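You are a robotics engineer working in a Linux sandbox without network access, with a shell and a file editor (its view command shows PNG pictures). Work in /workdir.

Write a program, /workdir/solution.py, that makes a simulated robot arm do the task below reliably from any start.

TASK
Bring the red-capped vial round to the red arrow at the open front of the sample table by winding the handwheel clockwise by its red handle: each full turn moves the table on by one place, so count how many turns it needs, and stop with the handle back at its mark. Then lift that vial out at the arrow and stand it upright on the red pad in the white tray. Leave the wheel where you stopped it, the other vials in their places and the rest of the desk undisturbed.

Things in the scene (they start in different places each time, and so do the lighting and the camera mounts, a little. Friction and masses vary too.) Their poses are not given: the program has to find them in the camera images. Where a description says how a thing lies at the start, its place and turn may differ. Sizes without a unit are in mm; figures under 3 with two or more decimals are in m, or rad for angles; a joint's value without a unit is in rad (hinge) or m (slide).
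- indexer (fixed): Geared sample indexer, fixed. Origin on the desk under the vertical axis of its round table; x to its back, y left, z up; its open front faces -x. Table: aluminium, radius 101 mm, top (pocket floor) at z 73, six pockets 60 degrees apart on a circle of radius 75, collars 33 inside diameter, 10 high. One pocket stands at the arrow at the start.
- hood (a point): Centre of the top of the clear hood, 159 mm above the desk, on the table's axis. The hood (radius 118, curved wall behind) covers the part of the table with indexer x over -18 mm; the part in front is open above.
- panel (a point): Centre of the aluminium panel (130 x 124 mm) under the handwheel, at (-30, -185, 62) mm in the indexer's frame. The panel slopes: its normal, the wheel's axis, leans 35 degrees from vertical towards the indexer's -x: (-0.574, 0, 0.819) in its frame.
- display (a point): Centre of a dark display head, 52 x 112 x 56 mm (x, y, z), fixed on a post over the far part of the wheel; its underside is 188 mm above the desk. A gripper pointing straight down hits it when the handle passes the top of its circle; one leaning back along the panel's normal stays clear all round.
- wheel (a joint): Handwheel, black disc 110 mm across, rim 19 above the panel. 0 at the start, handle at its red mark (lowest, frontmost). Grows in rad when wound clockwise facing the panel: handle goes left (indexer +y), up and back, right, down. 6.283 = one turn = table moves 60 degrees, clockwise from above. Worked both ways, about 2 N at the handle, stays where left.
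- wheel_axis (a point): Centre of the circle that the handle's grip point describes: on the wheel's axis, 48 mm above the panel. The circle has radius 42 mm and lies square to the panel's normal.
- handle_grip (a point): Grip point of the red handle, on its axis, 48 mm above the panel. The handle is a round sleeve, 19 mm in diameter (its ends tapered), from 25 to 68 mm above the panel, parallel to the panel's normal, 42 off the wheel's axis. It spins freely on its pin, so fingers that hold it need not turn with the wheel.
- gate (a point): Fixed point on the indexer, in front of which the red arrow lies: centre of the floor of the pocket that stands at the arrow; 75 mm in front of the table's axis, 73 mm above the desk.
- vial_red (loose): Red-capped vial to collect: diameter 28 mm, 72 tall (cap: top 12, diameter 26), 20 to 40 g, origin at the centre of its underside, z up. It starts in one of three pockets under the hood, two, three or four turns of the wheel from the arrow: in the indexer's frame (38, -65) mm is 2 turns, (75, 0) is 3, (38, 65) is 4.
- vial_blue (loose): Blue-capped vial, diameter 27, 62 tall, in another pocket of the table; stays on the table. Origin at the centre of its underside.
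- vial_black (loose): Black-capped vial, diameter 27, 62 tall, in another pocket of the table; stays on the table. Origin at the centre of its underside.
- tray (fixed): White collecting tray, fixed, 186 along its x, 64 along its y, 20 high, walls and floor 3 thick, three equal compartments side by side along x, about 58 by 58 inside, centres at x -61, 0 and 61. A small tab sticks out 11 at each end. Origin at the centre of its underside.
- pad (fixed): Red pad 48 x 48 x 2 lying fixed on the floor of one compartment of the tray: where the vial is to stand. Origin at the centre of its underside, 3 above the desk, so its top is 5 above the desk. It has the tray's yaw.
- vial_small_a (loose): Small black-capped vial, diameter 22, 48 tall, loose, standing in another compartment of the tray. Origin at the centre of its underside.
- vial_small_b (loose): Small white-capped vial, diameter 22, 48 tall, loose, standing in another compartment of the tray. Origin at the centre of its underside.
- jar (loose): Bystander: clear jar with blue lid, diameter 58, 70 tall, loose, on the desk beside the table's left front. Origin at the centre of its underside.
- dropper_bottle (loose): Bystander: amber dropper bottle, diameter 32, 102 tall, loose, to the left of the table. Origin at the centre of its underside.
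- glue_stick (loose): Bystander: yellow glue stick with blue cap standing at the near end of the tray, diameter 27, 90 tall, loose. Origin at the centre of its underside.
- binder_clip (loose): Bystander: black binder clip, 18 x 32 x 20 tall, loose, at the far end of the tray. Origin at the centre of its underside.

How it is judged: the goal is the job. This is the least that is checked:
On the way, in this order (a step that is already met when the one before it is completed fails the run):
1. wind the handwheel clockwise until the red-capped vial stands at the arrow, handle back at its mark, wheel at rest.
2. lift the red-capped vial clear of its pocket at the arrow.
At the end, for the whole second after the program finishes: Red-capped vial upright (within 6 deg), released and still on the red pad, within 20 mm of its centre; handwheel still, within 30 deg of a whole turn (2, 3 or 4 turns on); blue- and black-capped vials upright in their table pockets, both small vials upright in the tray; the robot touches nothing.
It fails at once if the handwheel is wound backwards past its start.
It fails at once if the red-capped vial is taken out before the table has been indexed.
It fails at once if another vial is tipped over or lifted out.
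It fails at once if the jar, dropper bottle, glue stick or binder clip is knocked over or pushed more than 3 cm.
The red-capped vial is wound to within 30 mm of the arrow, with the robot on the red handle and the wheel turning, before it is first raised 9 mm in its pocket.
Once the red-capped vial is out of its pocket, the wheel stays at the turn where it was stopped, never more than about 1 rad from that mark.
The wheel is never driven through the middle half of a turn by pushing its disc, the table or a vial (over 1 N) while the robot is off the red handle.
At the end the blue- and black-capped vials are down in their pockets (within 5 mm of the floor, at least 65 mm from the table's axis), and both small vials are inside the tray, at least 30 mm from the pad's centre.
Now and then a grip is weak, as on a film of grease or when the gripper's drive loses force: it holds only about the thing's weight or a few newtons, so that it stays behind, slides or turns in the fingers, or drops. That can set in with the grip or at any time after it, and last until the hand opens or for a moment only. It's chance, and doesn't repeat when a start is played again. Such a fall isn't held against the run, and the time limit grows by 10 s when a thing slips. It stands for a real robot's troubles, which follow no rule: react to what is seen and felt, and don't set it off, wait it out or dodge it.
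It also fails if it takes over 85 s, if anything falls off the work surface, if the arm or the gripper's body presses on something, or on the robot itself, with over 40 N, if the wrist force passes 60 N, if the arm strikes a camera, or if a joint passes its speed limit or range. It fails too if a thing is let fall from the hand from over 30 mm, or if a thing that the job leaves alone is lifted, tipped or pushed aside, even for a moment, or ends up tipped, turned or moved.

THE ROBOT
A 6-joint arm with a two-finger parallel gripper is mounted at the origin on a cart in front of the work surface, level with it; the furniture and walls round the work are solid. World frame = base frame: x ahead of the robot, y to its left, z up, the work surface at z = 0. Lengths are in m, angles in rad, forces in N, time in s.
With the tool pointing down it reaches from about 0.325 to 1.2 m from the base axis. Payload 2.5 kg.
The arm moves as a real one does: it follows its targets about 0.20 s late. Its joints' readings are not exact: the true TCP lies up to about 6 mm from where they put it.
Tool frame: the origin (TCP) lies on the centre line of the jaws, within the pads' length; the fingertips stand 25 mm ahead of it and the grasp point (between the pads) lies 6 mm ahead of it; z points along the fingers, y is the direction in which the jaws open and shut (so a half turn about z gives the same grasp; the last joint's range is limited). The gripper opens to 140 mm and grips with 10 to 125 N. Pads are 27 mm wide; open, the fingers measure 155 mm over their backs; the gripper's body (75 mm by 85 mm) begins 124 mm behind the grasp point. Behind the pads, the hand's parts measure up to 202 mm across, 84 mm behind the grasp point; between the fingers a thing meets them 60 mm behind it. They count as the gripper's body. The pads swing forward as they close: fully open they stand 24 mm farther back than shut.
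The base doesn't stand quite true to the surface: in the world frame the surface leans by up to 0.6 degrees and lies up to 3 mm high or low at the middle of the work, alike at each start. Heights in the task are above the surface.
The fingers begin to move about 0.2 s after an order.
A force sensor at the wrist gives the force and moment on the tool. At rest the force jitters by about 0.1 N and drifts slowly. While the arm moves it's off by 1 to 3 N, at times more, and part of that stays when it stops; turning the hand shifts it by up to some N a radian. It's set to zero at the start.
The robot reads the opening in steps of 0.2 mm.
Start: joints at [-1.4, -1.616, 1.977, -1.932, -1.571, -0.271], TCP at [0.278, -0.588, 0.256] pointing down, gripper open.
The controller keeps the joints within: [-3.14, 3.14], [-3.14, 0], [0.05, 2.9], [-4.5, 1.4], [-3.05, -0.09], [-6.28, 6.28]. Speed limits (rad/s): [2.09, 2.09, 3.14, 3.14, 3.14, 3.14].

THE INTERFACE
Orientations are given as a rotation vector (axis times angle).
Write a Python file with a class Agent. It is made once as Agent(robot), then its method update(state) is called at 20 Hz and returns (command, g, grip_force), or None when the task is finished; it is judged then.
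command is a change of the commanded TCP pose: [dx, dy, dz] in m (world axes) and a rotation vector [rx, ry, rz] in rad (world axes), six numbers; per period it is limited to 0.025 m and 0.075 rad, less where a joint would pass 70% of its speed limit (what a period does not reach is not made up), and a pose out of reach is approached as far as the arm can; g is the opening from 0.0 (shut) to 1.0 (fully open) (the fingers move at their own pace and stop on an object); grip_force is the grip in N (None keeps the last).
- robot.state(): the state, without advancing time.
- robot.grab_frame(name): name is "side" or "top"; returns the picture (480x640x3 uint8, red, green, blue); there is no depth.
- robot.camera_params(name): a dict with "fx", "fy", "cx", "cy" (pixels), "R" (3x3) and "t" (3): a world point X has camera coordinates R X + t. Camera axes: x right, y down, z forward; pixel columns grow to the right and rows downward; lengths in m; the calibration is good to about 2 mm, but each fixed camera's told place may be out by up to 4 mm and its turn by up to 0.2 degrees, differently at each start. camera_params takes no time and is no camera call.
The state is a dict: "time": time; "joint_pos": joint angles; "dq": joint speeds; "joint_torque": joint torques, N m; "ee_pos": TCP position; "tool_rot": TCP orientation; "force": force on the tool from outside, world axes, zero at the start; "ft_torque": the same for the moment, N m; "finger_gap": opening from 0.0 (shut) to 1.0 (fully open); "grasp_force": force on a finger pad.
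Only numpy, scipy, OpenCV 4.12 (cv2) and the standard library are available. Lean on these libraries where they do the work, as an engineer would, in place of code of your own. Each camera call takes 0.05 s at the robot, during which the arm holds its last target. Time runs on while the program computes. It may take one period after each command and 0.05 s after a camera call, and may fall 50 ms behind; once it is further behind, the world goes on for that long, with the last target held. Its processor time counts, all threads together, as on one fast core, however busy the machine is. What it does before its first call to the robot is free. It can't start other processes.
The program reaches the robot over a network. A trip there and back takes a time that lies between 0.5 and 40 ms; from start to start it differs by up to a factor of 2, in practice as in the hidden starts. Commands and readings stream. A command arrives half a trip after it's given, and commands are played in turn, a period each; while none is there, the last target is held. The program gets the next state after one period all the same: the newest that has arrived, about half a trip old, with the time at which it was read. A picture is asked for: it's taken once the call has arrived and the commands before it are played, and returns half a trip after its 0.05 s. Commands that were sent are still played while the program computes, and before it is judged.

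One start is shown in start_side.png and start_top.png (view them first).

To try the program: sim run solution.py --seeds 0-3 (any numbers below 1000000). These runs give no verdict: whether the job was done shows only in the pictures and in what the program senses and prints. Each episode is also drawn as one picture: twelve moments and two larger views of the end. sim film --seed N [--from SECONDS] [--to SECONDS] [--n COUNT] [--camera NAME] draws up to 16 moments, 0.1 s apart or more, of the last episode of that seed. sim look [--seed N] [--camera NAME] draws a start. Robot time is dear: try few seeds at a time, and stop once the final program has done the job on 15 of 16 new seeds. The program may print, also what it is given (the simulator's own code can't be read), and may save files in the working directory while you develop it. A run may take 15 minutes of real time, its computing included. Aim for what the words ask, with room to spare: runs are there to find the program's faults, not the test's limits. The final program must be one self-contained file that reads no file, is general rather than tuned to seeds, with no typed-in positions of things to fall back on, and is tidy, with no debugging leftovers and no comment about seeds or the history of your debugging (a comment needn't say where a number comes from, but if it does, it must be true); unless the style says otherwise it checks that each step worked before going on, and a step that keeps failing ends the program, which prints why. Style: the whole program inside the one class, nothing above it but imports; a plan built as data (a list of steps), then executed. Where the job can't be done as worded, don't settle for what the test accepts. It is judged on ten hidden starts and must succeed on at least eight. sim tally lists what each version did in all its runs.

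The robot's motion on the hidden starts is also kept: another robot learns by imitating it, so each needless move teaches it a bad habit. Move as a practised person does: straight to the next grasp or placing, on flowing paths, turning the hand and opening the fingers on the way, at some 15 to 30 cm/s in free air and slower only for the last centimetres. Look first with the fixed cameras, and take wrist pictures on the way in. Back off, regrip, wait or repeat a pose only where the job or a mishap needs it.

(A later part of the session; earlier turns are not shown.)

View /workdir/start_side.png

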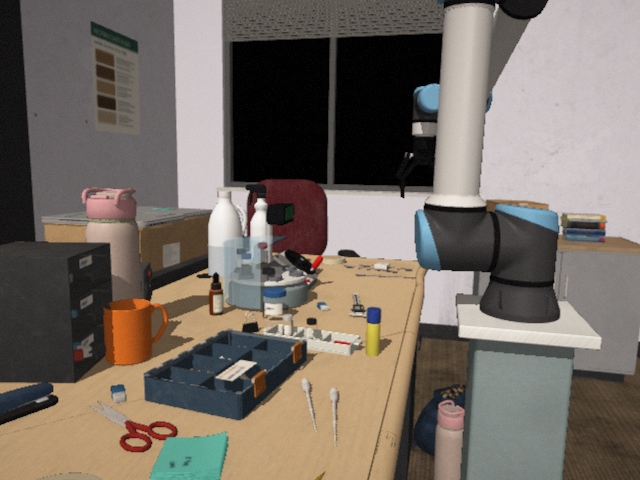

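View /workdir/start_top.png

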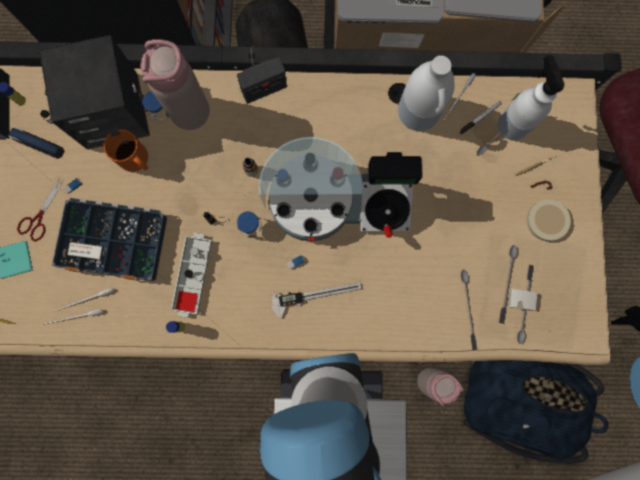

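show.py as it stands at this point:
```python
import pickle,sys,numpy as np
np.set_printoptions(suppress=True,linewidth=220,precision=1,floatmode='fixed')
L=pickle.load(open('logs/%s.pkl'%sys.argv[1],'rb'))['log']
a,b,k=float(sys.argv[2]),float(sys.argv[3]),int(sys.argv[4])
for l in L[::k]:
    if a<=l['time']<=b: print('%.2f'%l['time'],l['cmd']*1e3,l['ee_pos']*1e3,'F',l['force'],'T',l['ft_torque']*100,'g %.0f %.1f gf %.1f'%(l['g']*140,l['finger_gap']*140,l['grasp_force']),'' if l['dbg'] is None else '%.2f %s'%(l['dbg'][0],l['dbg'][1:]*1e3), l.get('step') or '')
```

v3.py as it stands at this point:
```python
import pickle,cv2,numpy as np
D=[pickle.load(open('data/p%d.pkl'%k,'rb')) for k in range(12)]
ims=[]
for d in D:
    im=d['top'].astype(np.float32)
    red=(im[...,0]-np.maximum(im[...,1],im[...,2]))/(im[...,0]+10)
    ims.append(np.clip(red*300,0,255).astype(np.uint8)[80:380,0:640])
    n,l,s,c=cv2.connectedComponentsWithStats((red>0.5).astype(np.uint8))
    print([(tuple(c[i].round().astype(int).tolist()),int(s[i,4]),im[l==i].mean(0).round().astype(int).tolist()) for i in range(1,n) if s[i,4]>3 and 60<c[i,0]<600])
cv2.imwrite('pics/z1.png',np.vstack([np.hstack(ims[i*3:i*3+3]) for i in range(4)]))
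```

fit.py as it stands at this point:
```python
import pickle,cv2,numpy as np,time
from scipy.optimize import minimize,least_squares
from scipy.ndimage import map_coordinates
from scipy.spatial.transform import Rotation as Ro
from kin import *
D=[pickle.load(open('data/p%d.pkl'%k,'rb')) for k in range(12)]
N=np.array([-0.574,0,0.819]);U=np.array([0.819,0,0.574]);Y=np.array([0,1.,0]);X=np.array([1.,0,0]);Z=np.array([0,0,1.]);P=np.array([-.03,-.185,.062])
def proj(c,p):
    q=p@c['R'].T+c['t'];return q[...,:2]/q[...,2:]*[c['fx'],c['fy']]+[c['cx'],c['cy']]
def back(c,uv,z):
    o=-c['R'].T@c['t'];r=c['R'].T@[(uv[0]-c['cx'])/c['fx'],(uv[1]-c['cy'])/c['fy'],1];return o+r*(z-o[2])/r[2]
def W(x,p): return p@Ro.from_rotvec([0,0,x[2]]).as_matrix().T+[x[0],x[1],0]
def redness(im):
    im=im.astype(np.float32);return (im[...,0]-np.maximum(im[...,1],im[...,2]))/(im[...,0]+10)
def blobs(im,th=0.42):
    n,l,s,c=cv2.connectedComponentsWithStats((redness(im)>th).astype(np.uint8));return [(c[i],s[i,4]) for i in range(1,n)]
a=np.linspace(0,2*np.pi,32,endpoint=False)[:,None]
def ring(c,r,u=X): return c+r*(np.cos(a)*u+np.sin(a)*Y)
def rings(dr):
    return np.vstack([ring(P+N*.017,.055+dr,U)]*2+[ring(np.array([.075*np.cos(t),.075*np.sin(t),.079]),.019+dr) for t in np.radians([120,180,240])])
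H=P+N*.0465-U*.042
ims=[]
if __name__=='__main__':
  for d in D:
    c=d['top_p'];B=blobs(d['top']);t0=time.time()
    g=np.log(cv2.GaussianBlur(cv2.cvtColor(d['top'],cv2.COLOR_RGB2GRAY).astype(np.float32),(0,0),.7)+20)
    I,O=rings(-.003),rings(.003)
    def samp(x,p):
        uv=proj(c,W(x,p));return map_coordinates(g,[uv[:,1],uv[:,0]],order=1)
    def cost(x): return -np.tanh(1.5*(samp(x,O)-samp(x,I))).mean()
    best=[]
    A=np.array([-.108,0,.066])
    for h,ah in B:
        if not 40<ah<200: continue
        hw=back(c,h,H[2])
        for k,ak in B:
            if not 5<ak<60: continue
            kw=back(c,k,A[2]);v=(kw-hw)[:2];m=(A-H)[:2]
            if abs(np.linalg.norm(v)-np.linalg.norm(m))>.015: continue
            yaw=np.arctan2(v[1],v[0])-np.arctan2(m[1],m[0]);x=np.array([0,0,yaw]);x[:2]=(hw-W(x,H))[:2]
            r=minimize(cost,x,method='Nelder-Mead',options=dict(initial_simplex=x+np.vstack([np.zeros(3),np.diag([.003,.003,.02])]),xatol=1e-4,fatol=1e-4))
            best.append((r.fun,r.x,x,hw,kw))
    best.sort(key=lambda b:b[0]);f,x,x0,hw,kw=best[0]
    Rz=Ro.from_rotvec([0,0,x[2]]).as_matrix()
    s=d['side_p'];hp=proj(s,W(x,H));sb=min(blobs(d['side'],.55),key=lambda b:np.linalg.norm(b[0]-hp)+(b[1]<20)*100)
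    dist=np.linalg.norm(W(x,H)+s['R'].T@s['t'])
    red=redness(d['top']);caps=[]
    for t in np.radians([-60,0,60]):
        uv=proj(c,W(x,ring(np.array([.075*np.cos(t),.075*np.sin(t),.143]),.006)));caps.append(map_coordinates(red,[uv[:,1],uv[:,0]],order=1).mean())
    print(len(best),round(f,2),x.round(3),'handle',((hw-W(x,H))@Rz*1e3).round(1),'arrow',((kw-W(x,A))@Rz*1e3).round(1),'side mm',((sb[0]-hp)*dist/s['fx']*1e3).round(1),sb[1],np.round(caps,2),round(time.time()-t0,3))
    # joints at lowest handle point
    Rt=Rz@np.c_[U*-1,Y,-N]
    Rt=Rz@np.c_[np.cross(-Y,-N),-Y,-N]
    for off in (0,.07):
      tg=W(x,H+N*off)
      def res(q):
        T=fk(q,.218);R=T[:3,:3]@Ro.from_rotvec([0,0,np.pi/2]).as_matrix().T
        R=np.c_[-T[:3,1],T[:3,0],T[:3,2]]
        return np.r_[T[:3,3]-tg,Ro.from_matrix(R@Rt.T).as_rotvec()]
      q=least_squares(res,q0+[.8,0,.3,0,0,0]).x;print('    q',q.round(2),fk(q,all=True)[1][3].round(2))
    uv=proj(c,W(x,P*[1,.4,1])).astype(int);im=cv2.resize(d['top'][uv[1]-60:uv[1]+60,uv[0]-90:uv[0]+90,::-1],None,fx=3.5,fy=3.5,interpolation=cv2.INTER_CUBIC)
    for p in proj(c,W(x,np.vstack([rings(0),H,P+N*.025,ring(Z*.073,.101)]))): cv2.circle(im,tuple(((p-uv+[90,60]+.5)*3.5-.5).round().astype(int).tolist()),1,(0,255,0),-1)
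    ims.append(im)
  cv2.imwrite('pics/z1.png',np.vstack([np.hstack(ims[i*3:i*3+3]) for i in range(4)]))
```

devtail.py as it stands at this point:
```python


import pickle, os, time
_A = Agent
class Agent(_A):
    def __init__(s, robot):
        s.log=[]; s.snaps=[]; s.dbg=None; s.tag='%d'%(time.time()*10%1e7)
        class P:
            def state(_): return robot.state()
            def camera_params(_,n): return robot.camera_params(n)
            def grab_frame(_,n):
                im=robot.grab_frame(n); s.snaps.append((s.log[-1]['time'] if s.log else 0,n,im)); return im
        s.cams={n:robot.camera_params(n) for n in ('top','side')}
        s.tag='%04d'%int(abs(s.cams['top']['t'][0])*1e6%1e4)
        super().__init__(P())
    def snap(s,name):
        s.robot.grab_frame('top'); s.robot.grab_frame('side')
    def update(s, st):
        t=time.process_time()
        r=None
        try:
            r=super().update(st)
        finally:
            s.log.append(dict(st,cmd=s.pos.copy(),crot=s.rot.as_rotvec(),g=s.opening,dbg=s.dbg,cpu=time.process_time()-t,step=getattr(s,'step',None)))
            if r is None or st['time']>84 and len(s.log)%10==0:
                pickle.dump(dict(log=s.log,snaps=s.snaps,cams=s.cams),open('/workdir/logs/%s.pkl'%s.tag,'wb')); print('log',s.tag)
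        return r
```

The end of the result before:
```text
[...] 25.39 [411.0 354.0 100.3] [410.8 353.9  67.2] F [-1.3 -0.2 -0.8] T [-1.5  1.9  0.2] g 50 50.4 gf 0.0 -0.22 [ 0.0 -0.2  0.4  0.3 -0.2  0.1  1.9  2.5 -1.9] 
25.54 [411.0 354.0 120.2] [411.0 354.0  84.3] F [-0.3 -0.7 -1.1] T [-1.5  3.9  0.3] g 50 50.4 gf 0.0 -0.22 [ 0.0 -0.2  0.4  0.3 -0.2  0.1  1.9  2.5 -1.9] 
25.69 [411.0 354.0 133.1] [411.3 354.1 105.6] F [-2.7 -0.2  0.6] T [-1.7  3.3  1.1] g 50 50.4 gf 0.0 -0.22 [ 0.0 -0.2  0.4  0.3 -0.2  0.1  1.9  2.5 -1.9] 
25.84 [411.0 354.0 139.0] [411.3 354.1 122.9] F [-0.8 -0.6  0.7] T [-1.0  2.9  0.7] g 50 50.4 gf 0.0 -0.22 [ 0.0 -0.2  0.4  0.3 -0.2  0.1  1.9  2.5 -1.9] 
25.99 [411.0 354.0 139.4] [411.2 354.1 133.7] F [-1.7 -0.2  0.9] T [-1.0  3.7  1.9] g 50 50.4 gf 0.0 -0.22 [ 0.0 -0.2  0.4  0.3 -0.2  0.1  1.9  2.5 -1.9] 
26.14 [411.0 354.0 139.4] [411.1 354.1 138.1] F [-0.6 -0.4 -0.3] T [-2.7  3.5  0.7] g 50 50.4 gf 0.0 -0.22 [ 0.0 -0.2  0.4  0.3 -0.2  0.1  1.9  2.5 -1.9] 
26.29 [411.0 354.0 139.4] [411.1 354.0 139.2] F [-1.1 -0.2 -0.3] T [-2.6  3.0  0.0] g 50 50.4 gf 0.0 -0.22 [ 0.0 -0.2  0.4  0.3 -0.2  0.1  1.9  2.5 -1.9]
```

```bash
cd /workdir; cat > snaps.py <<'E'
import pickle,sys,numpy as np,cv2
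from fit import proj
d=pickle.load(open('logs/%s.pkl'%sys.argv[1],'rb'));L=d['log'];ims=[]
t0=float(sys.argv[2]) if len(sys.argv)>2 else 0
for t,n,im in d['snaps']:
    if t<t0: continue
    l=min(L,key=lambda l:abs(l['time']-t));uv=proj(d['cams'][n],l['ee_pos'])
    c=cv2.getRectSubPix(im[:,:,::-1].copy(),(120,100),tuple(map(float,uv)));c=cv2.resize(c,None,fx=4,fy=4,interpolation=cv2.INTER_CUBIC)
    cv2.circle(c,(240,200),2,(0,255,0),-1);cv2.putText(c,'%s %.1f'%(n,t),(5,20),0,.6,(0,255,255),1);ims.append(c)
ims=ims[:16]
while len(ims)%4: ims.append(ims[0]*0)
cv2.imwrite('pics/z1.png',np.vstack([np.hstack(ims[i:i+4]) for i in range(0,len(ims),4)]))
E
python3 snaps.py 8344
```

View /workdir/pics/z1.png

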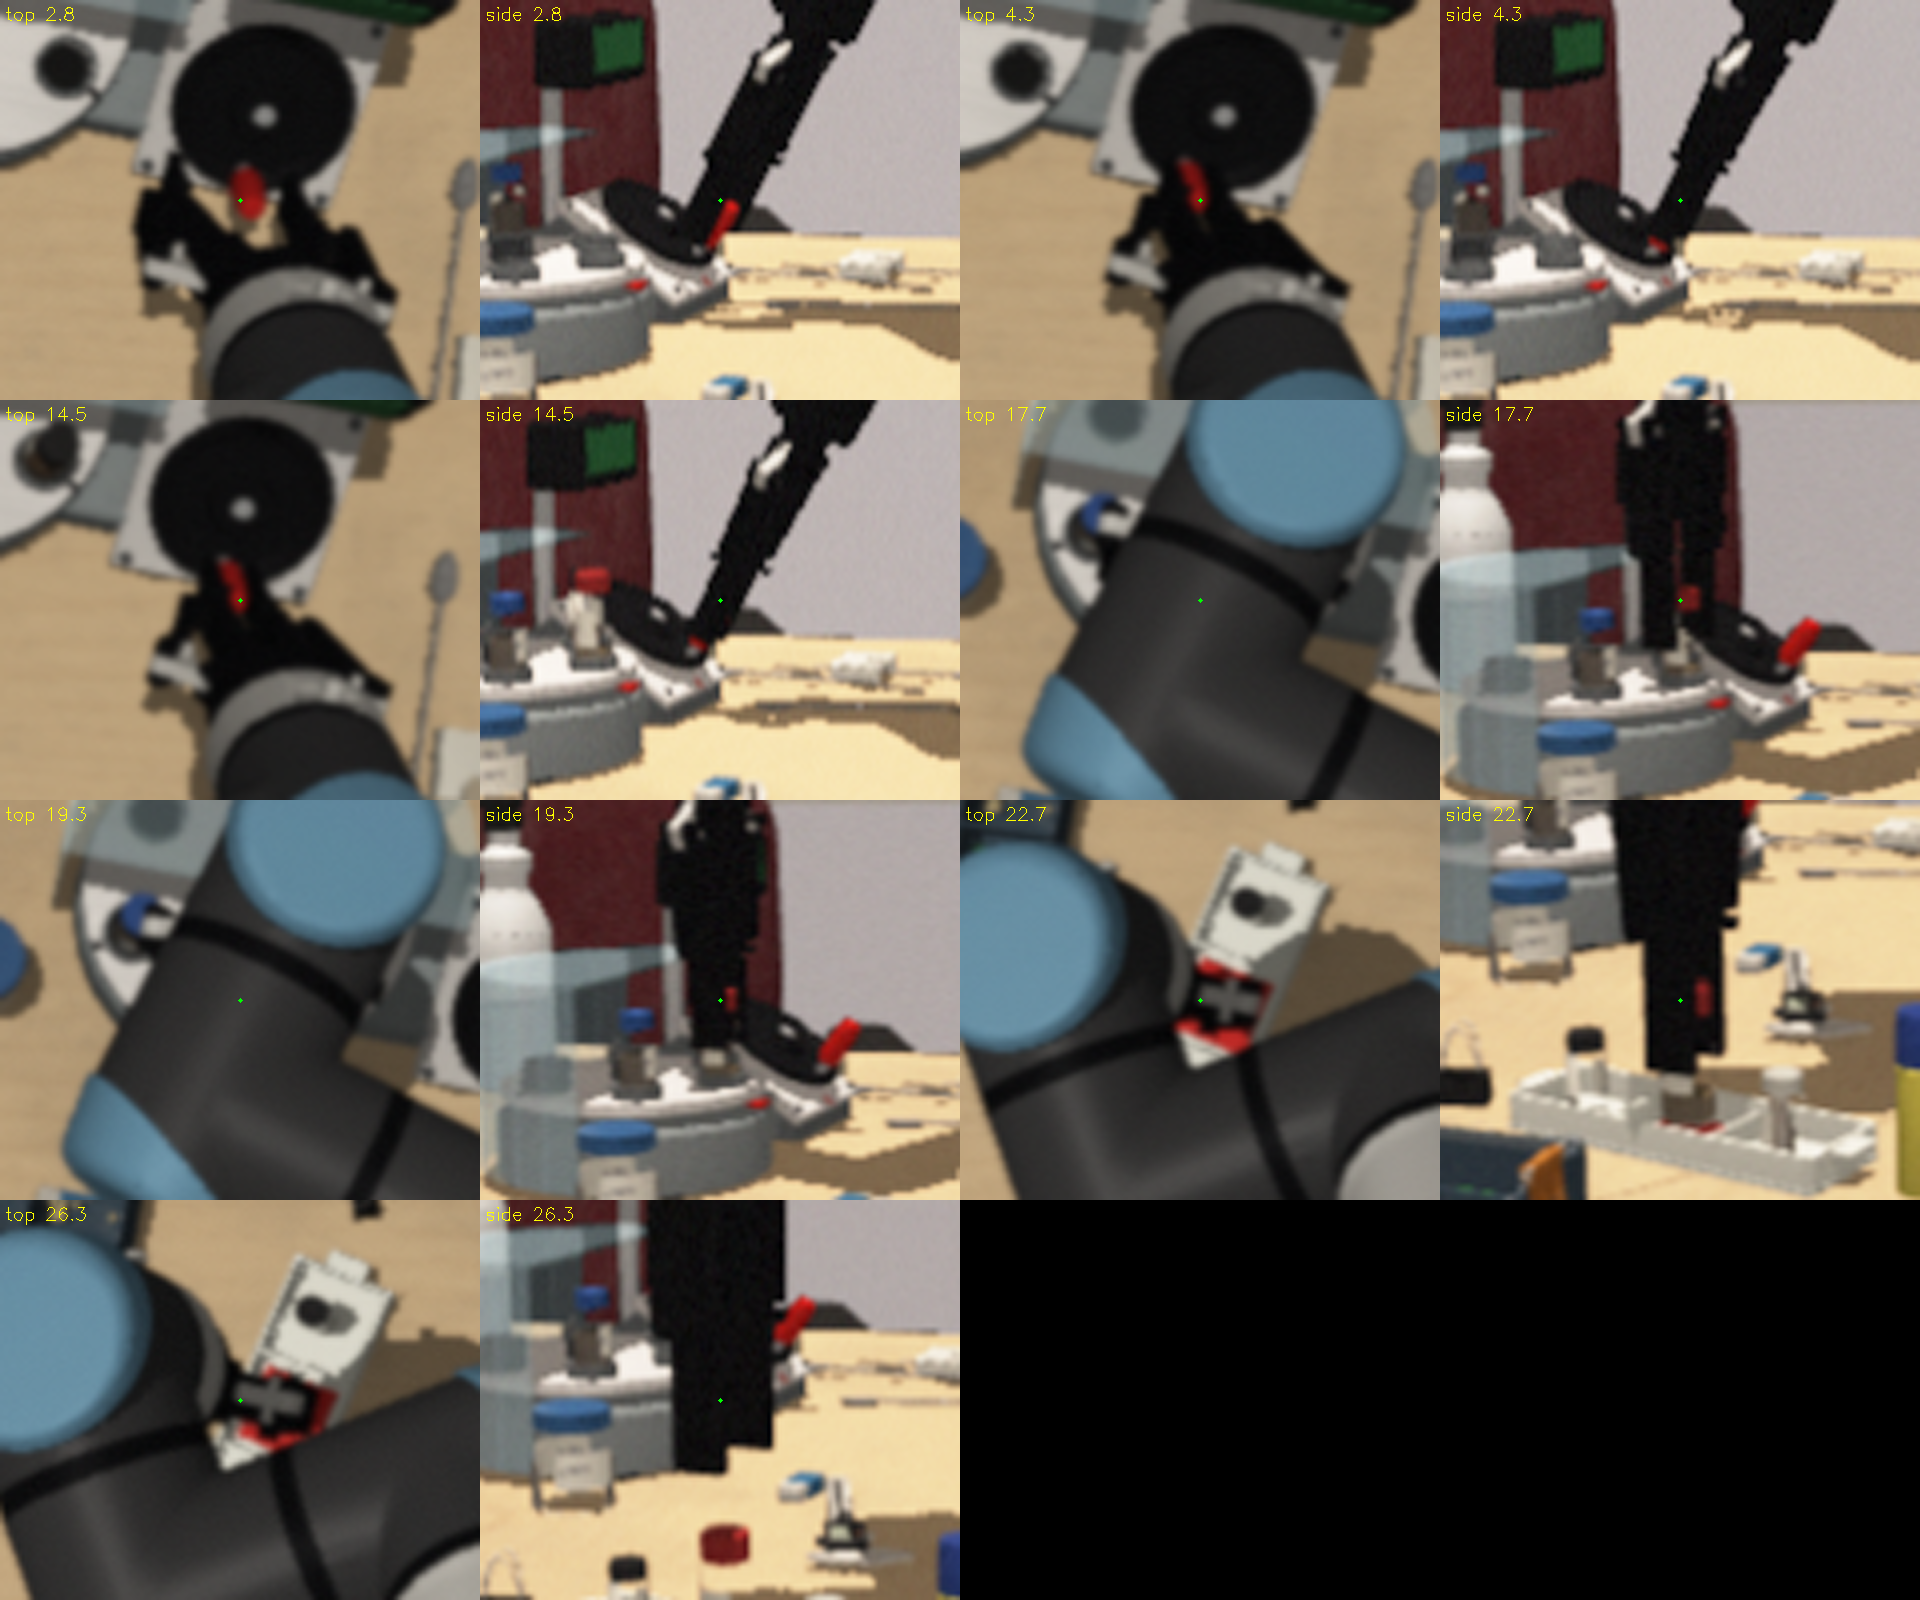

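```bash
cd /workdir; cat > solution.py <<'E'
import cv2
import numpy as np
from scipy.interpolate import BSpline
from scipy.ndimage import map_coordinates
from scipy.optimize import minimize
from scipy.spatial.transform import Rotation


class Agent:
    """Winds the indexer until the red-capped vial is at the arrow, then stands it on the red pad.

    The job is a list of steps (see _plan). Each step is a generator of robot commands that
    raises Mishap when its check fails. The jaw axis is always level, so the hand's
    orientation is just (yaw, lean). Units are m, rad, N and s.
    """

    class Mishap(Exception):
        """A step found that it had not worked."""

    X, Y, Z = np.eye(3)

    # The indexer, in its own frame.
    PANEL = np.array([-0.030, -0.185, 0.062])
    NORMAL = np.array([-0.574, 0.0, 0.819])
    UPSLOPE = np.array([0.819, 0.0, 0.574])
    ARROW = np.array([-0.106, 0.0, 0.066])
    CRANK, WHEEL_RADIUS = 0.042, 0.055
    POCKET_CIRCLE, TABLE_TOP, COLLAR_RADIUS = 0.075, 0.073, 0.019
    HANDLE_MIDDLE = 0.0465          # above the panel
    HANDLE_GAP = 0.018              # jaw reading with the handle held

    # The vial and the pad.
    VIAL_GAP = 0.027                # jaw reading with the vial held
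    VIAL_RADIUS, CAP_HEIGHT = 0.014, 0.066
    PAD_SIDE, PAD_TOP = 0.048, 0.005

    # The robot.
    DT, STROKE = 0.05, 0.140
    LAG = (0.15, 0.0049)            # the arm follows as 1 / (1 + a s + b s^2), plus a delay
    SPEED, SPEED_UP, SLOW_DOWN, TURN_RATE = 0.28, 0.7, 0.45, 1.0
    CREEP, CLOSING_SPEED = 0.018, 0.08
    FORCE_LIMIT = 40.0

    # How things are held.
    WIND_LEAN = np.radians(28)      # clears the display and keeps the elbow off its stop
    HANDLE_HOLD = 0.060             # TCP above the panel
    HANDLE_LEAD = 0.009             # hand ahead of the handle, so closing nudges it clockwise
    WIND_RATE, WIND_ACCEL = 3.3, 3.5
    VIAL_HOLD = 0.055               # TCP above the vial's underside
    HANDLE_GRIP, VIAL_GRIP = 10.0, 14.0

    TRIES = 4

    def __init__(self, robot):
        self.robot = robot
        self.cameras = {name: dict(robot.camera_params(name)) for name in ("top", "side")}
        self.state = robot.state()
        self.pos = np.array(self.state["ee_pos"], float)
        self.rot = Rotation.from_rotvec(self.state["tool_rot"])
        tool_x = self.rot.apply(self.X)
        self.angles = np.array([np.arctan2(tool_x[1], tool_x[0]), 0.0])
        self.speed, self.opening, self.grip = 0.0, self.STROKE, self.HANDLE_GRIP
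        self.program = self._execute(self._plan())

    def update(self, state):
        self.state = state
        return next(self.program, None)

    # ------------------------------------------------------------------ plan

    def _plan(self):
        """The steps in order; after a mishap, `recover` runs and the plan resumes at `resume`."""
        handle = dict(recover=self._find_handle_again, resume="grip the handle")
        vial = dict(recover=self._find_vial_again, resume="grip the vial")
        return [
            dict(name="survey the desk", run=self._survey, recover=self._hold, resume="survey the desk"),
            dict(name="grip the handle", run=self._grip_handle, **handle),
            dict(name="wind the wheel", run=self._wind, **handle),
            dict(name="leave the wheel", run=self._leave_wheel, **handle),
            dict(name="grip the vial", run=self._grip_vial, **vial),
            dict(name="carry the vial", run=self._carry, **vial),
            dict(name="set the vial down", run=self._set_down, **vial),
            dict(name="withdraw", run=self._withdraw, **vial),
        ]

    def _execute(self, plan):
        names = [step["name"] for step in plan]
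        failures = dict.fromkeys(names, 0)
        index = 0
        while index < len(plan):
            step = plan[index]
            try:
                yield from step["run"]()
                index += 1
            except self.Mishap as mishap:
                print(f"{self.state['time']:.1f} s, {step['name']}: {mishap}")
                failures[step["name"]] += 1
                if failures[step["name"]] == self.TRIES:
                    print(f"Stopped: '{step['name']}' failed {self.TRIES} times.")
                    return
                try:
                    yield from step["recover"]()
                except self.Mishap as reason:
                    print(f"Stopped: {reason}.")
                    return
                index = names.index(step["resume"])
        print("Done: the red-capped vial stands on the pad.")

    def _require(self, condition, complaint):
        if not condition:
            raise self.Mishap(complaint)

    # ----------------------------------------------------------------- steps

    def _survey(self):
        self.first = {name: self.robot.grab_frame(name) for name in self.cameras}
        self._locate_indexer(self.first["top"])
        self._locate_pad(self.first["top"])
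        self._reconcile_cameras(self.first["side"])
        self.turns = self._count_turns(self.first["top"])
        self.wheel, self.centred = 0.0, False
        self.exit_path = []
        print(f"The red-capped vial is {self.turns} turns from the arrow.")
        yield from ()

    def _grip_handle(self):
        angles = (self.yaw, self.WIND_LEAN)
        jaw_axis = self._turned(self.Y)
        lead = 0.0 if self.centred else self.HANDLE_LEAD / self.CRANK
        target = self._handle(self.wheel + lead, self.HANDLE_HOLD)
        self.opening, self.grip = 0.068, self.HANDLE_GRIP
        standoff = min(0.11, np.linalg.norm(target - self.pos) / 2)
        yield from self._travel([target + standoff * self._backward(angles), target], angles)
        offset = yield from self._close(jaw_axis, self.HANDLE_GAP)
        self._require(self._holding(self.HANDLE_GAP), "the handle is not between the fingers")
        if self.centred:
            self.wheel = self._wheel_angle(self.pos)
        else:
            # The handle stood at its mark, so the touch tells where the wheel is across the jaws.
            felt = self.pos + offset * jaw_axis - self._handle(0.0, self.HANDLE_HOLD)
            self._move_scene((felt @ jaw_axis) * jaw_axis)
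            self.wheel = np.arcsin(np.clip(-offset / self.CRANK, -0.9, 0.9))
            self.centred = True

    def _wind(self):
        """Follows the handle's circle, trimming its centre, radius and tilt from the wrist force."""
        goal, normal = 2 * np.pi * self.turns, self._turned(self.NORMAL)
        angle, rate = self.wheel, 0.0
        sense = np.sign(goal - angle)
        centre = self.pos - self.CRANK * self._spoke(angle)
        radial_trim, axial_trim = np.zeros(3), np.zeros(3)
        while angle != goal:
            self._require(self._holding(self.HANDLE_GAP), "the handle slipped out of the fingers")
            force = self.state["force"] - self.tare
            self._require(np.linalg.norm(force) < self.FORCE_LIMIT, "the handle binds")
            self.wheel = self._wheel_angle(self.state["ee_pos"], centre)
            radial_force = force @ self._spoke(self.wheel)
            # The contact is about ten times stiffer along the axis than across it.
            radial_trim += 1.5e-4 * self.DT * radial_force * self._harmonics(self.wheel) * [0.3, 1, 1]
            axial_trim += 2e-5 * self.DT * (force @ normal) * self._harmonics(self.wheel)

            left = abs(goal - angle)
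            rate = min(rate + self.WIND_ACCEL * self.DT,
                       self.WIND_RATE / (1 + (radial_force / 15) ** 2),
                       np.sqrt(2 * self.WIND_ACCEL * left))
            angle = goal if left <= rate * self.DT else angle + sense * rate * self.DT
            shrink = np.hypot(1 - self.LAG[1] * rate ** 2, self.LAG[0] * rate)
            radius = self.CRANK * shrink + radial_trim @ self._harmonics(angle)
            yield self._command(centre + radius * self._spoke(angle)
                                + normal * (axial_trim @ self._harmonics(angle)))
        yield from self._hold(0.2)
        self._require(self._holding(self.HANDLE_GAP), "the handle slipped out of the fingers")

    def _leave_wheel(self):
        self.opening = 0.054
        yield from self._hold(0.3)
        top = self.robot.grab_frame("top")
        gate = self._world(self._pocket(0, self.TABLE_TOP))
        cap = self._spot("top", top, gate + 0.070 * self.Z, 0.012)
        self._require(cap is not None, "the red cap is not at the arrow")
        mark = self._handle(0.0, self.HANDLE_MIDDLE)
        self._require(self._spot("top", top, mark, 0.012, new=False) is not None, "the handle is not at its mark")
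        self.vial = dict(hold=gate + self.VIAL_HOLD * self.Z, angles=(self.yaw, 0.0), in_pocket=True)
        self.exit_path = [self.pos + 0.085 * self._backward(self.angles)]

    def _grip_vial(self):
        hold, angles = self.vial["hold"], self.vial["angles"]
        self.opening, self.grip = 0.054, self.VIAL_GRIP
        above = [hold + 0.085 * self.Z, hold + 0.02 * self.Z] if self.exit_path else []
        yield from self._travel(self.exit_path + above + [hold], angles)
        yield from self._close(self._jaw_axis(angles), self.VIAL_GAP)
        self._require(self._holding(self.VIAL_GAP), "the vial is not between the fingers")

    def _carry(self):
        # Straight up until the fingers would be clear of a vial that stayed behind, then out
        # in front of the neighbouring pocket.
        route = [self.pos + 0.025 * self.Z, self.pos + 0.07 * self.Z,
                 self.pos + self._turned([-0.035, 0.08, 0.07])]
        self.stand = self.pad + self.VIAL_HOLD * self.Z
        route += [self.stand + 0.125 * self.Z, self.stand + 0.06 * self.Z]
        yield from self._travel(route, (self._placing_yaw(), 0.0), end_speed=0.18, watch=self._watch_vial)

    def _set_down(self):
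        """Lowers the vial until it is felt to stand, slowing early if it hangs low in the fingers."""
        sag = self._sag()
        slow_from = self.stand[2] + 0.006 + (sag + 0.005 if sag > 0.007 else 0.0)
        tare = self.state["force"][2]
        while self.state["force"][2] - tare < 4.0:
            self._watch_vial()
            self._require(self.pos[2] > self.stand[2] - 0.02, "the vial did not meet the pad")
            tare += 0.1 * (self.state["force"][2] - tare)
            room = max(0.0, self.pos[2] - slow_from)
            self.speed = max(self.CREEP, min(self.speed, np.sqrt(2 * self.SLOW_DOWN * room)))
            yield self._command(self.pos - self.speed * self.DT * self.Z)
        yield self._command(np.r_[self.pos[:2], min(self.state["ee_pos"][2], self.pos[2] + 0.024)])
        self.opening = 0.046
        yield from self._hold(0.25)

    def _withdraw(self):
        yield from self._travel([self.pos + 0.08 * self.Z], self.angles)
        yield from self._hold(0.3)
        cap = self._spot("side", self.robot.grab_frame("side"), self.pad + self.CAP_HEIGHT * self.Z, 0.016)
        self._require(cap is not None, "the vial does not stand on the pad")

    # -------------------------------------------------------------- recovery

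    def _find_handle_again(self):
        self.opening = 0.068
        yield from self._halt()
        yield from self._travel([self.pos + 0.05 * self._backward(self.angles)], self.angles)
        yield from self._hold(0.3)
        angles = self.wheel + np.linspace(-np.pi, np.pi, 252)
        score = 0.0
        for name in self.cameras:
            red = self._redness(self.robot.grab_frame(name))
            handles = np.array([[self._handle(a, h) for h in (0.035, 0.047, 0.059)] for a in angles])
            score = score + self._sample(name, cv2.GaussianBlur(red, (0, 0), 1.5), handles).mean(1)
        self._require(score.max() > 0.4, "the handle is not to be seen")
        self.wheel = angles[score.argmax()]

    def _find_vial_again(self):
        self.opening = 0.054
        yield from self._halt()
        yield from self._hold(0.5)
        self.robot.grab_frame("side")
        gate = self._world(self._pocket(0, self.TABLE_TOP))
        look = self._handle(0.0, self.HANDLE_HOLD) + self._turned([-0.04, 0, 0.14])
        yield from self._travel([np.r_[self.pos[:2], 0.24], look], (self.yaw, self.WIND_LEAN))
        yield from self._hold(0.5)
        self.robot.grab_frame("side")
        self.robot.grab_frame("top")
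        self._require(False, "todo")

    # ---------------------------------------------------------------- motion

    def _command(self, pos=None, angles=None):
        pos = self.pos if pos is None else pos
        self.angles = self.angles if angles is None else np.array(angles)
        rot = self._orientation(self.angles)
        change = np.r_[pos - self.pos, (rot * self.rot.inv()).as_rotvec()]
        self.pos, self.rot = pos, rot
        return change, self.opening / self.STROKE, self.grip

    def _hold(self, duration=0.2):
        self.speed = 0.0
        for _ in range(round(duration / self.DT)):
            yield self._command()

    def _halt(self):
        yield from self._hold(0.45)

    def _travel(self, points, angles, end_speed=0.0, watch=None):
        """Moves along the polygon through `points`, corners rounded, turning the hand on the way."""
        polygon = np.vstack([self.pos, points])
        degree = min(2, len(polygon) - 1)
        knots = np.r_[[0] * degree, np.linspace(0, 1, len(polygon) - degree + 1), [1] * degree]
        path = BSpline(knots, polygon, degree)(np.linspace(0, 1, 200))
        arc = np.r_[0, np.cumsum(np.linalg.norm(np.diff(path, axis=0), axis=1))]
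        length, start, turn = arc[-1], self.angles, np.subtract(angles, self.angles)
        straight = min(0.035, length / 4)
        top_speed = min(self.SPEED, self.TURN_RATE * (length - 2 * straight) / (1.5 * np.linalg.norm(turn) + 1e-9))
        done = 0.0
        while done < length:
            if watch:
                watch()
            self.speed = min(self.speed + self.SPEED_UP * self.DT, top_speed,
                             np.sqrt(end_speed ** 2 + 2 * self.SLOW_DOWN * (length - done)))
            done = min(length, done + self.speed * self.DT)
            share = np.clip((done - straight) / (length - 2 * straight), 0, 1)
            yield self._command(np.array([np.interp(done, arc, axis) for axis in path.T]),
                                start + turn * share ** 2 * (3 - 2 * share))
        self.speed = min(self.speed, end_speed)

    def _close(self, jaw_axis, width):
        """Closes on a thing; returns how far along the jaw axis it stood from the hand's centre."""
        self.tare, touch_gap, push = self.state["force"], None, 0.0
        for _ in range(40):
            pad_force = self.state["grasp_force"]
            if pad_force > 0.6 * self.grip:
                break
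            if touch_gap is None and pad_force > 0.2:
                touch_gap = self._gap() + self.CLOSING_SPEED * self.DT / 2
            if touch_gap is None:
                self.tare = (self.tare + self.state["force"]) / 2
            else:
                push += (self.state["force"] - self.tare) @ jaw_axis
            if self.opening == 0.0 and self._gap() < width / 2:
                break
            self.opening = max(0.0, self.opening - self.CLOSING_SPEED * self.DT)
            yield self._command()
        self.opening = 0.0
        return 0.0 if touch_gap is None else np.sign(push) * max(0.0, touch_gap - width) / 2

    def _gap(self):
        return self.state["finger_gap"] * self.STROKE

    def _holding(self, width):
        return -0.004 < self._gap() - width < 0.006

    def _watch_vial(self):
        self._require(self._holding(self.VIAL_GAP), "the vial slipped out of the fingers")

    # -------------------------------------------------------------- geometry

    @staticmethod
    def _orientation(angles):
        return Rotation.from_euler("ZYX", [angles[0], -angles[1], np.pi])

    def _backward(self, angles):
        return -self._orientation(angles).apply(self.Z)

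    def _jaw_axis(self, angles):
        return -self._orientation(angles).apply(self.Y)

    def _turned(self, vectors, yaw=None):
        yaw = self.yaw if yaw is None else yaw
        return Rotation.from_rotvec(yaw * self.Z).apply(np.array(vectors))

    def _world(self, points):
        return self.origin + self._turned(points)

    def _pocket(self, turns, height):
        """The pocket that is so many turns from the arrow, in the indexer's frame."""
        angle = np.pi + turns * np.pi / 3
        return np.array([self.POCKET_CIRCLE * np.cos(angle), self.POCKET_CIRCLE * np.sin(angle), height])

    def _spoke(self, angle):
        return self._turned(np.sin(angle) * self.Y - np.cos(angle) * self.UPSLOPE)

    def _handle(self, angle, height):
        return self._world(self.PANEL + height * self.NORMAL) + self.CRANK * self._spoke(angle)

    def _wheel_angle(self, point, centre=None):
        """The wheel's angle with the handle at `point`, counting on from the last known angle."""
        arm = point - (self._world(self.PANEL) if centre is None else centre)
        return self.wheel + np.arctan2(arm @ self._spoke(self.wheel + np.pi / 2), arm @ self._spoke(self.wheel))

    @staticmethod
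    def _harmonics(angle):
        return np.array([1.0, np.cos(angle), np.sin(angle)])

    def _ring(self, centre, radius, first_axis=X):
        angles = np.linspace(0, 2 * np.pi, 32, endpoint=False)[:, None]
        return centre + radius * (np.cos(angles) * first_axis + np.sin(angles) * self.Y)

    def _placing_yaw(self):
        """Jaws across the tray, turned just enough for the side camera to see between them."""
        sight = self.pad - self._eye("side")
        return min(self.tray_yaw, np.arctan2(sight[0], -sight[1]) - np.radians(26))

    # ---------------------------------------------------------------- vision

    def _eye(self, name):
        return -self.cameras[name]["R"].T @ self.cameras[name]["t"]

    def _project(self, name, points):
        camera = self.cameras[name]
        seen = points @ camera["R"].T + camera["t"]
        return seen[..., :2] / seen[..., 2:] * [camera["fx"], camera["fy"]] + [camera["cx"], camera["cy"]]

    def _ray(self, name, pixel):
        camera = self.cameras[name]
        ray = camera["R"].T @ [(pixel[0] - camera["cx"]) / camera["fx"], (pixel[1] - camera["cy"]) / camera["fy"], 1]
        return ray / np.linalg.norm(ray)

    def _at_height(self, pixel, height):
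        eye, ray = self._eye("top"), self._ray("top", pixel)
        return eye + ray * (height - eye[2]) / ray[2]

    def _sample(self, name, image, points):
        pixels = self._project(name, points)
        return map_coordinates(image, [pixels[..., 1], pixels[..., 0]], order=1)

    @staticmethod
    def _redness(image):
        red, green, blue = cv2.split(image.astype(np.float32))
        return (red - np.maximum(green, blue)) / (red + 10)

    def _red_blobs(self, name, image, new=False, smallest=5):
        """Pixels (n x 2) of each red patch; with `new`, only of what has changed since the survey."""
        mask = self._redness(image) > 0.42
        if new:
            change = cv2.split(cv2.absdiff(image, self.first[name]))
            mask &= np.maximum.reduce(change) > 25
        count, labels, stats, _ = cv2.connectedComponentsWithStats(mask.astype(np.uint8))
        return [np.argwhere(labels[y:y + h, x:x + w] == label)[:, ::-1] + [x, y]
                for label, (x, y, w, h, area) in enumerate(stats) if label and smallest <= area < 800]

    def _spot(self, name, image, point, reach, new=True):
        """Where the red patch nearest `point` is, at that point's depth; None if beyond `reach`."""
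        eye = self._eye(name)
        spots = [eye + self._ray(name, blob.mean(0)) * np.linalg.norm(point - eye)
                 for blob in self._red_blobs(name, image, new)]
        spots = [spot for spot in spots if np.linalg.norm(spot - point) < reach]
        return min(spots, key=lambda spot: np.linalg.norm(spot - point), default=None)

    def _locate_indexer(self, top):
        """Pairs red patches as handle and arrow, then fits the dark outlines of wheel and pockets."""
        grey = cv2.cvtColor(top, cv2.COLOR_RGB2GRAY).astype(np.float32)
        light = np.log(cv2.GaussianBlur(grey, (0, 0), 0.7) + 20)

        def outlines(margin):
            wheel = self._ring(self.PANEL + 0.017 * self.NORMAL, self.WHEEL_RADIUS + margin, self.UPSLOPE)
            collars = [self._ring(self._pocket(n, self.TABLE_TOP + 0.006), self.COLLAR_RADIUS + margin)
                       for n in (-1, 0, 1)]
            return np.vstack([wheel, wheel] + collars)

        edges = np.vstack([outlines(-0.003), outlines(0.003)])

        def misfit(pose):
            points = self._turned(edges, pose[2]) + [pose[0], pose[1], 0]
            inside, outside = self._sample("top", light, points).reshape(2, -1)
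            return np.tanh(1.5 * (inside - outside)).mean()

        handle = self.PANEL + self.HANDLE_MIDDLE * self.NORMAL - self.CRANK * self.UPSLOPE
        span = complex(*(self.ARROW - handle)[:2])
        blobs = self._red_blobs("top", top)
        handles = [self._at_height(blob.mean(0), handle[2]) for blob in blobs if 35 < len(blob) < 200]
        arrows = [self._at_height(blob.mean(0), self.ARROW[2]) for blob in blobs if len(blob) < 60]
        fits = []
        for seen_handle in handles:
            for seen_arrow in arrows:
                seen_span = complex(*(seen_arrow - seen_handle)[:2])
                if abs(abs(seen_span) - abs(span)) < 0.015:
                    yaw = np.angle(seen_span / span)
                    guess = np.r_[(seen_handle - self._turned(handle, yaw))[:2], yaw]
                    simplex = guess + np.vstack([np.zeros(3), np.diag([0.003, 0.003, 0.02])])
                    fits.append(minimize(misfit, guess, method="Nelder-Mead",
                                         options=dict(initial_simplex=simplex, xatol=1e-4, fatol=1e-4)))
        best = min(fits, key=lambda fit: fit.fun, default=None)
        self._require(best is not None and best.fun < -0.35, "the indexer is not to be seen")
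        self.origin, self.yaw = np.r_[best.x[:2], 0.0], best.x[2]

    def _locate_pad(self, top):
        """The pad is the red patch that best fills a square of its size."""
        squares = []
        for blob in self._red_blobs("top", top, smallest=120):
            outline = np.float32([self._at_height(pixel, self.PAD_TOP)[:2]
                                  for pixel in cv2.convexHull(blob.astype(np.int32))[:, 0]])
            centre, sides, degrees = cv2.minAreaRect(outline)
            fill = len(blob) / np.prod(np.add(cv2.minAreaRect(blob.astype(np.int32))[1], 1))
            error = np.abs(np.divide(sides, self.PAD_SIDE) - 1).max() + max(0.0, 1 - fill)
            squares.append((error, centre, degrees))
        self._require(squares and min(squares)[0] < 0.55, "the red pad is not to be seen")
        _, centre, degrees = min(squares)
        self.pad = np.r_[centre, self.PAD_TOP]
        self.tray_yaw = np.radians((degrees + 45) % 90 - 45)

    def _reconcile_cameras(self, side):
        """Splits the cameras' disagreement about the handle, and makes both agree from here on."""
        handle = self._handle(0.0, self.HANDLE_MIDDLE)
        seen = self._spot("side", side, handle, 0.024, new=False)
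        if seen is not None:
            across = self.cameras["side"]["R"][0] * [1, 1, 0]
            self._move_scene(0.5 * ((seen - handle) @ across) * across, cameras=["top"])
            slack = self._project("side", seen) - self._project("side", self._handle(0.0, self.HANDLE_MIDDLE))
            self.cameras["side"]["cx"] += slack[0]
            self.cameras["side"]["cy"] += slack[1]

    def _move_scene(self, shift, cameras=("top", "side")):
        self.origin, self.pad = self.origin + shift, self.pad + shift
        for name in cameras:
            self.cameras[name]["t"] = self.cameras[name]["t"] - self.cameras[name]["R"] @ shift

    def _count_turns(self, top):
        red = self._redness(top)
        caps = {n: self._world(self._ring(self._pocket(n, self.TABLE_TOP + 0.07), 0.006)) for n in (2, 3, 4)}
        ranked = sorted((self._sample("top", red, cap).mean(), n) for n, cap in caps.items())
        self._require(ranked[2][0] - ranked[1][0] > 0.06, "no cap under the hood is clearly the red one")
        return ranked[2][1]

    def _sag(self):
        """How far the vial has slid down in the fingers, as the side camera sees its cap."""
        side = self.robot.grab_frame("side")
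        self.state = self.robot.state()
        cap = self.state["ee_pos"] + (self.CAP_HEIGHT - self.VIAL_HOLD) * self.Z
        seen = self._spot("side", side, cap - 0.018 * self.Z, 0.034)
        self.dbg_sag = None if seen is None else (seen - cap) * 1e3
        return 0.03 if seen is None else cap[2] - seen[2]
E
cat > devtail.py <<'E'


import pickle, os, time
_A = Agent
class Agent(_A):
    def __init__(s, robot):
        s.log=[]; s.snaps=[]; s.dbg=None; s.step=None
        class P:
            def state(_): return robot.state()
            def camera_params(_,n): return robot.camera_params(n)
            def grab_frame(_,n):
                im=robot.grab_frame(n); s.snaps.append((s.log[-1]['time'] if s.log else 0,n,im)); return im
        s.tag='%04d'%int(abs(robot.camera_params('top')['t'][0])*1e6%1e4)
        s.raw={n:robot.camera_params(n) for n in ('top','side')}
        super().__init__(P())
    def _plan(s):
        p=super()._plan()
        def wrap(n,f):
            def g():
                s.step=n; s.t0=s.state['time']
                yield from f()
            return g
        for st in p:
            st['run']=wrap(st['name'],st['run']); st['recover']=wrap('recover',st['recover'])
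        return p
    def _move_scene(s,shift,**k):
        print('shift',(shift*1e3).round(1)); super()._move_scene(shift,**k)
    def _close(s,*a):
        r=yield from super()._close(*a); print('close offset %.1f gap %.1f'%(r*1e3,s._gap()*1e3)); return r
    def _sag(s):
        r=super()._sag(); print('sag %.1f'%(r*1e3)); return r
    def inject(s,r): return r
    def update(s, st):
        t=time.process_time()
        r=None
        try:
            r=super().update(st)
            if r is not None: r=s.inject(r)
        finally:
            s.log.append(dict(st,cmd=s.pos.copy(),g=s.opening/.14,dbg=None,cpu=time.process_time()-t,step=s.step,wheel=getattr(s,'wheel',0)))
            if r is None or st['time']>84 and len(s.log)%10==0:
                pickle.dump(dict(log=s.log,snaps=s.snaps,cams=s.cameras,raw=s.raw,pose=(s.origin,s.yaw,s.pad,s.tray_yaw)),open('/workdir/logs/%s.pkl'%s.tag,'wb'))
                o={}
                for l in s.log: o[l['step']]=max(o.get(l['step'],0),np.linalg.norm(l['force']))
                print('log',s.tag,'F',[(k[:9],round(float(v))) for k,v in o.items()],'q3max %.2f'%max(l['joint_pos'][2] for l in s.log),'cpu %.3f'%max(l['cpu'] for l in s.log[1:]))
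        return r
E
cat solution.py devtail.py > dev.py; sim run dev.py --seeds 1,3,4,11 2>&1 || true
```

```text
seed 1: ran (16.53 s)
  peaks (forces smoothed over 0.04 s; joint_speed as a share of its limit): {'wrist_N': 32.57, 'joint_speed': 0.46}
  printed:
    shift [0.2 0.1 0. ]
    The red-capped vial is 2 turns from the arrow.
    close offset -20.3 gap 18.2
    shift [  2.1 -11.2  -0. ]
    close offset 0.0 gap 26.9
    sag -11.0
    Done: the red-capped vial stands on the pad.
    log 9582 F [('grip the ', 4), ('wind the ', 23), ('leave the', 2), ('grip the ', 5), ('carry the', 6), ('set the v', 36), ('withdraw', 3)] q3max 2.61 cpu 0.282
seed 3: ran (20.18 s)
  peaks (forces smoothed over 0.04 s; joint_speed as a share of its limit): {'wrist_N': 29.05, 'joint_speed': 0.47}
  printed:
    shift [ 0.1  0.  -0. ]
    The red-capped vial is 4 turns from the arrow.
    close offset -8.3 gap 18.2
    shift [0.1 0.6 0. ]
    close offset 0.0 gap 26.9
    sag -7.9
    Done: the red-capped vial stands on the pad.
    log 6284 F [('grip the ', 3), ('wind the ', 17), ('leave the', 3), ('grip the ', 5), ('carry the', 5), ('set the v', 32), ('withdraw', 2)] q3max 2.72 cpu 0.180
seed 4: ran (17.87 s)
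  peaks (forces smoothed over 0.04 s; joint_speed as a share of its limit): {'wrist_N': 27.61, 'joint_speed': 0.55}
  printed:
    shift [ 4.   1.1 -0. ]
    The red-capped vial is 2 turns from the arrow.
    close offset -16.3 gap 18.2
    shift [-1.2 -7.2 -0. ]
    close offset 0.0 gap 26.9
    sag 30.0
    Done: the red-capped vial stands on the pad.
    log 3732 F [('grip the ', 4), ('wind the ', 16), ('leave the', 3), ('grip the ', 4), ('carry the', 6), ('set the v', 30), ('withdraw', 2)] q3max 2.78 cpu 0.114
seed 11: ran (19.87 s)
  peaks (forces smoothed over 0.04 s; joint_speed as a share of its limit): {'wrist_N': 28.99, 'joint_speed': 0.49}
  printed:
    shift [ 6.9  1.8 -0. ]
    The red-capped vial is 4 turns from the arrow.
    close offset -14.3 gap 18.2
    shift [-1.  -5.3 -0. ]
    close offset 0.0 gap 26.9
    sag -11.6
    Done: the red-capped vial stands on the pad.
    log 5325 F [('grip the ', 3), ('wind the ', 17), ('leave the', 3), ('grip the ', 4), ('carry the', 6), ('set the v', 32), ('withdraw', 2)] q3max 2.76 cpu 0.228
seed 1 drawn, picture: /workdir/pics/film_18_1.png
seed 3 drawn, picture: /workdir/pics/film_18_3.png
seed 4 drawn, picture: /workdir/pics/film_18_4.png
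seed 11 drawn, picture: /workdir/pics/film_18_11.png
4 run
```

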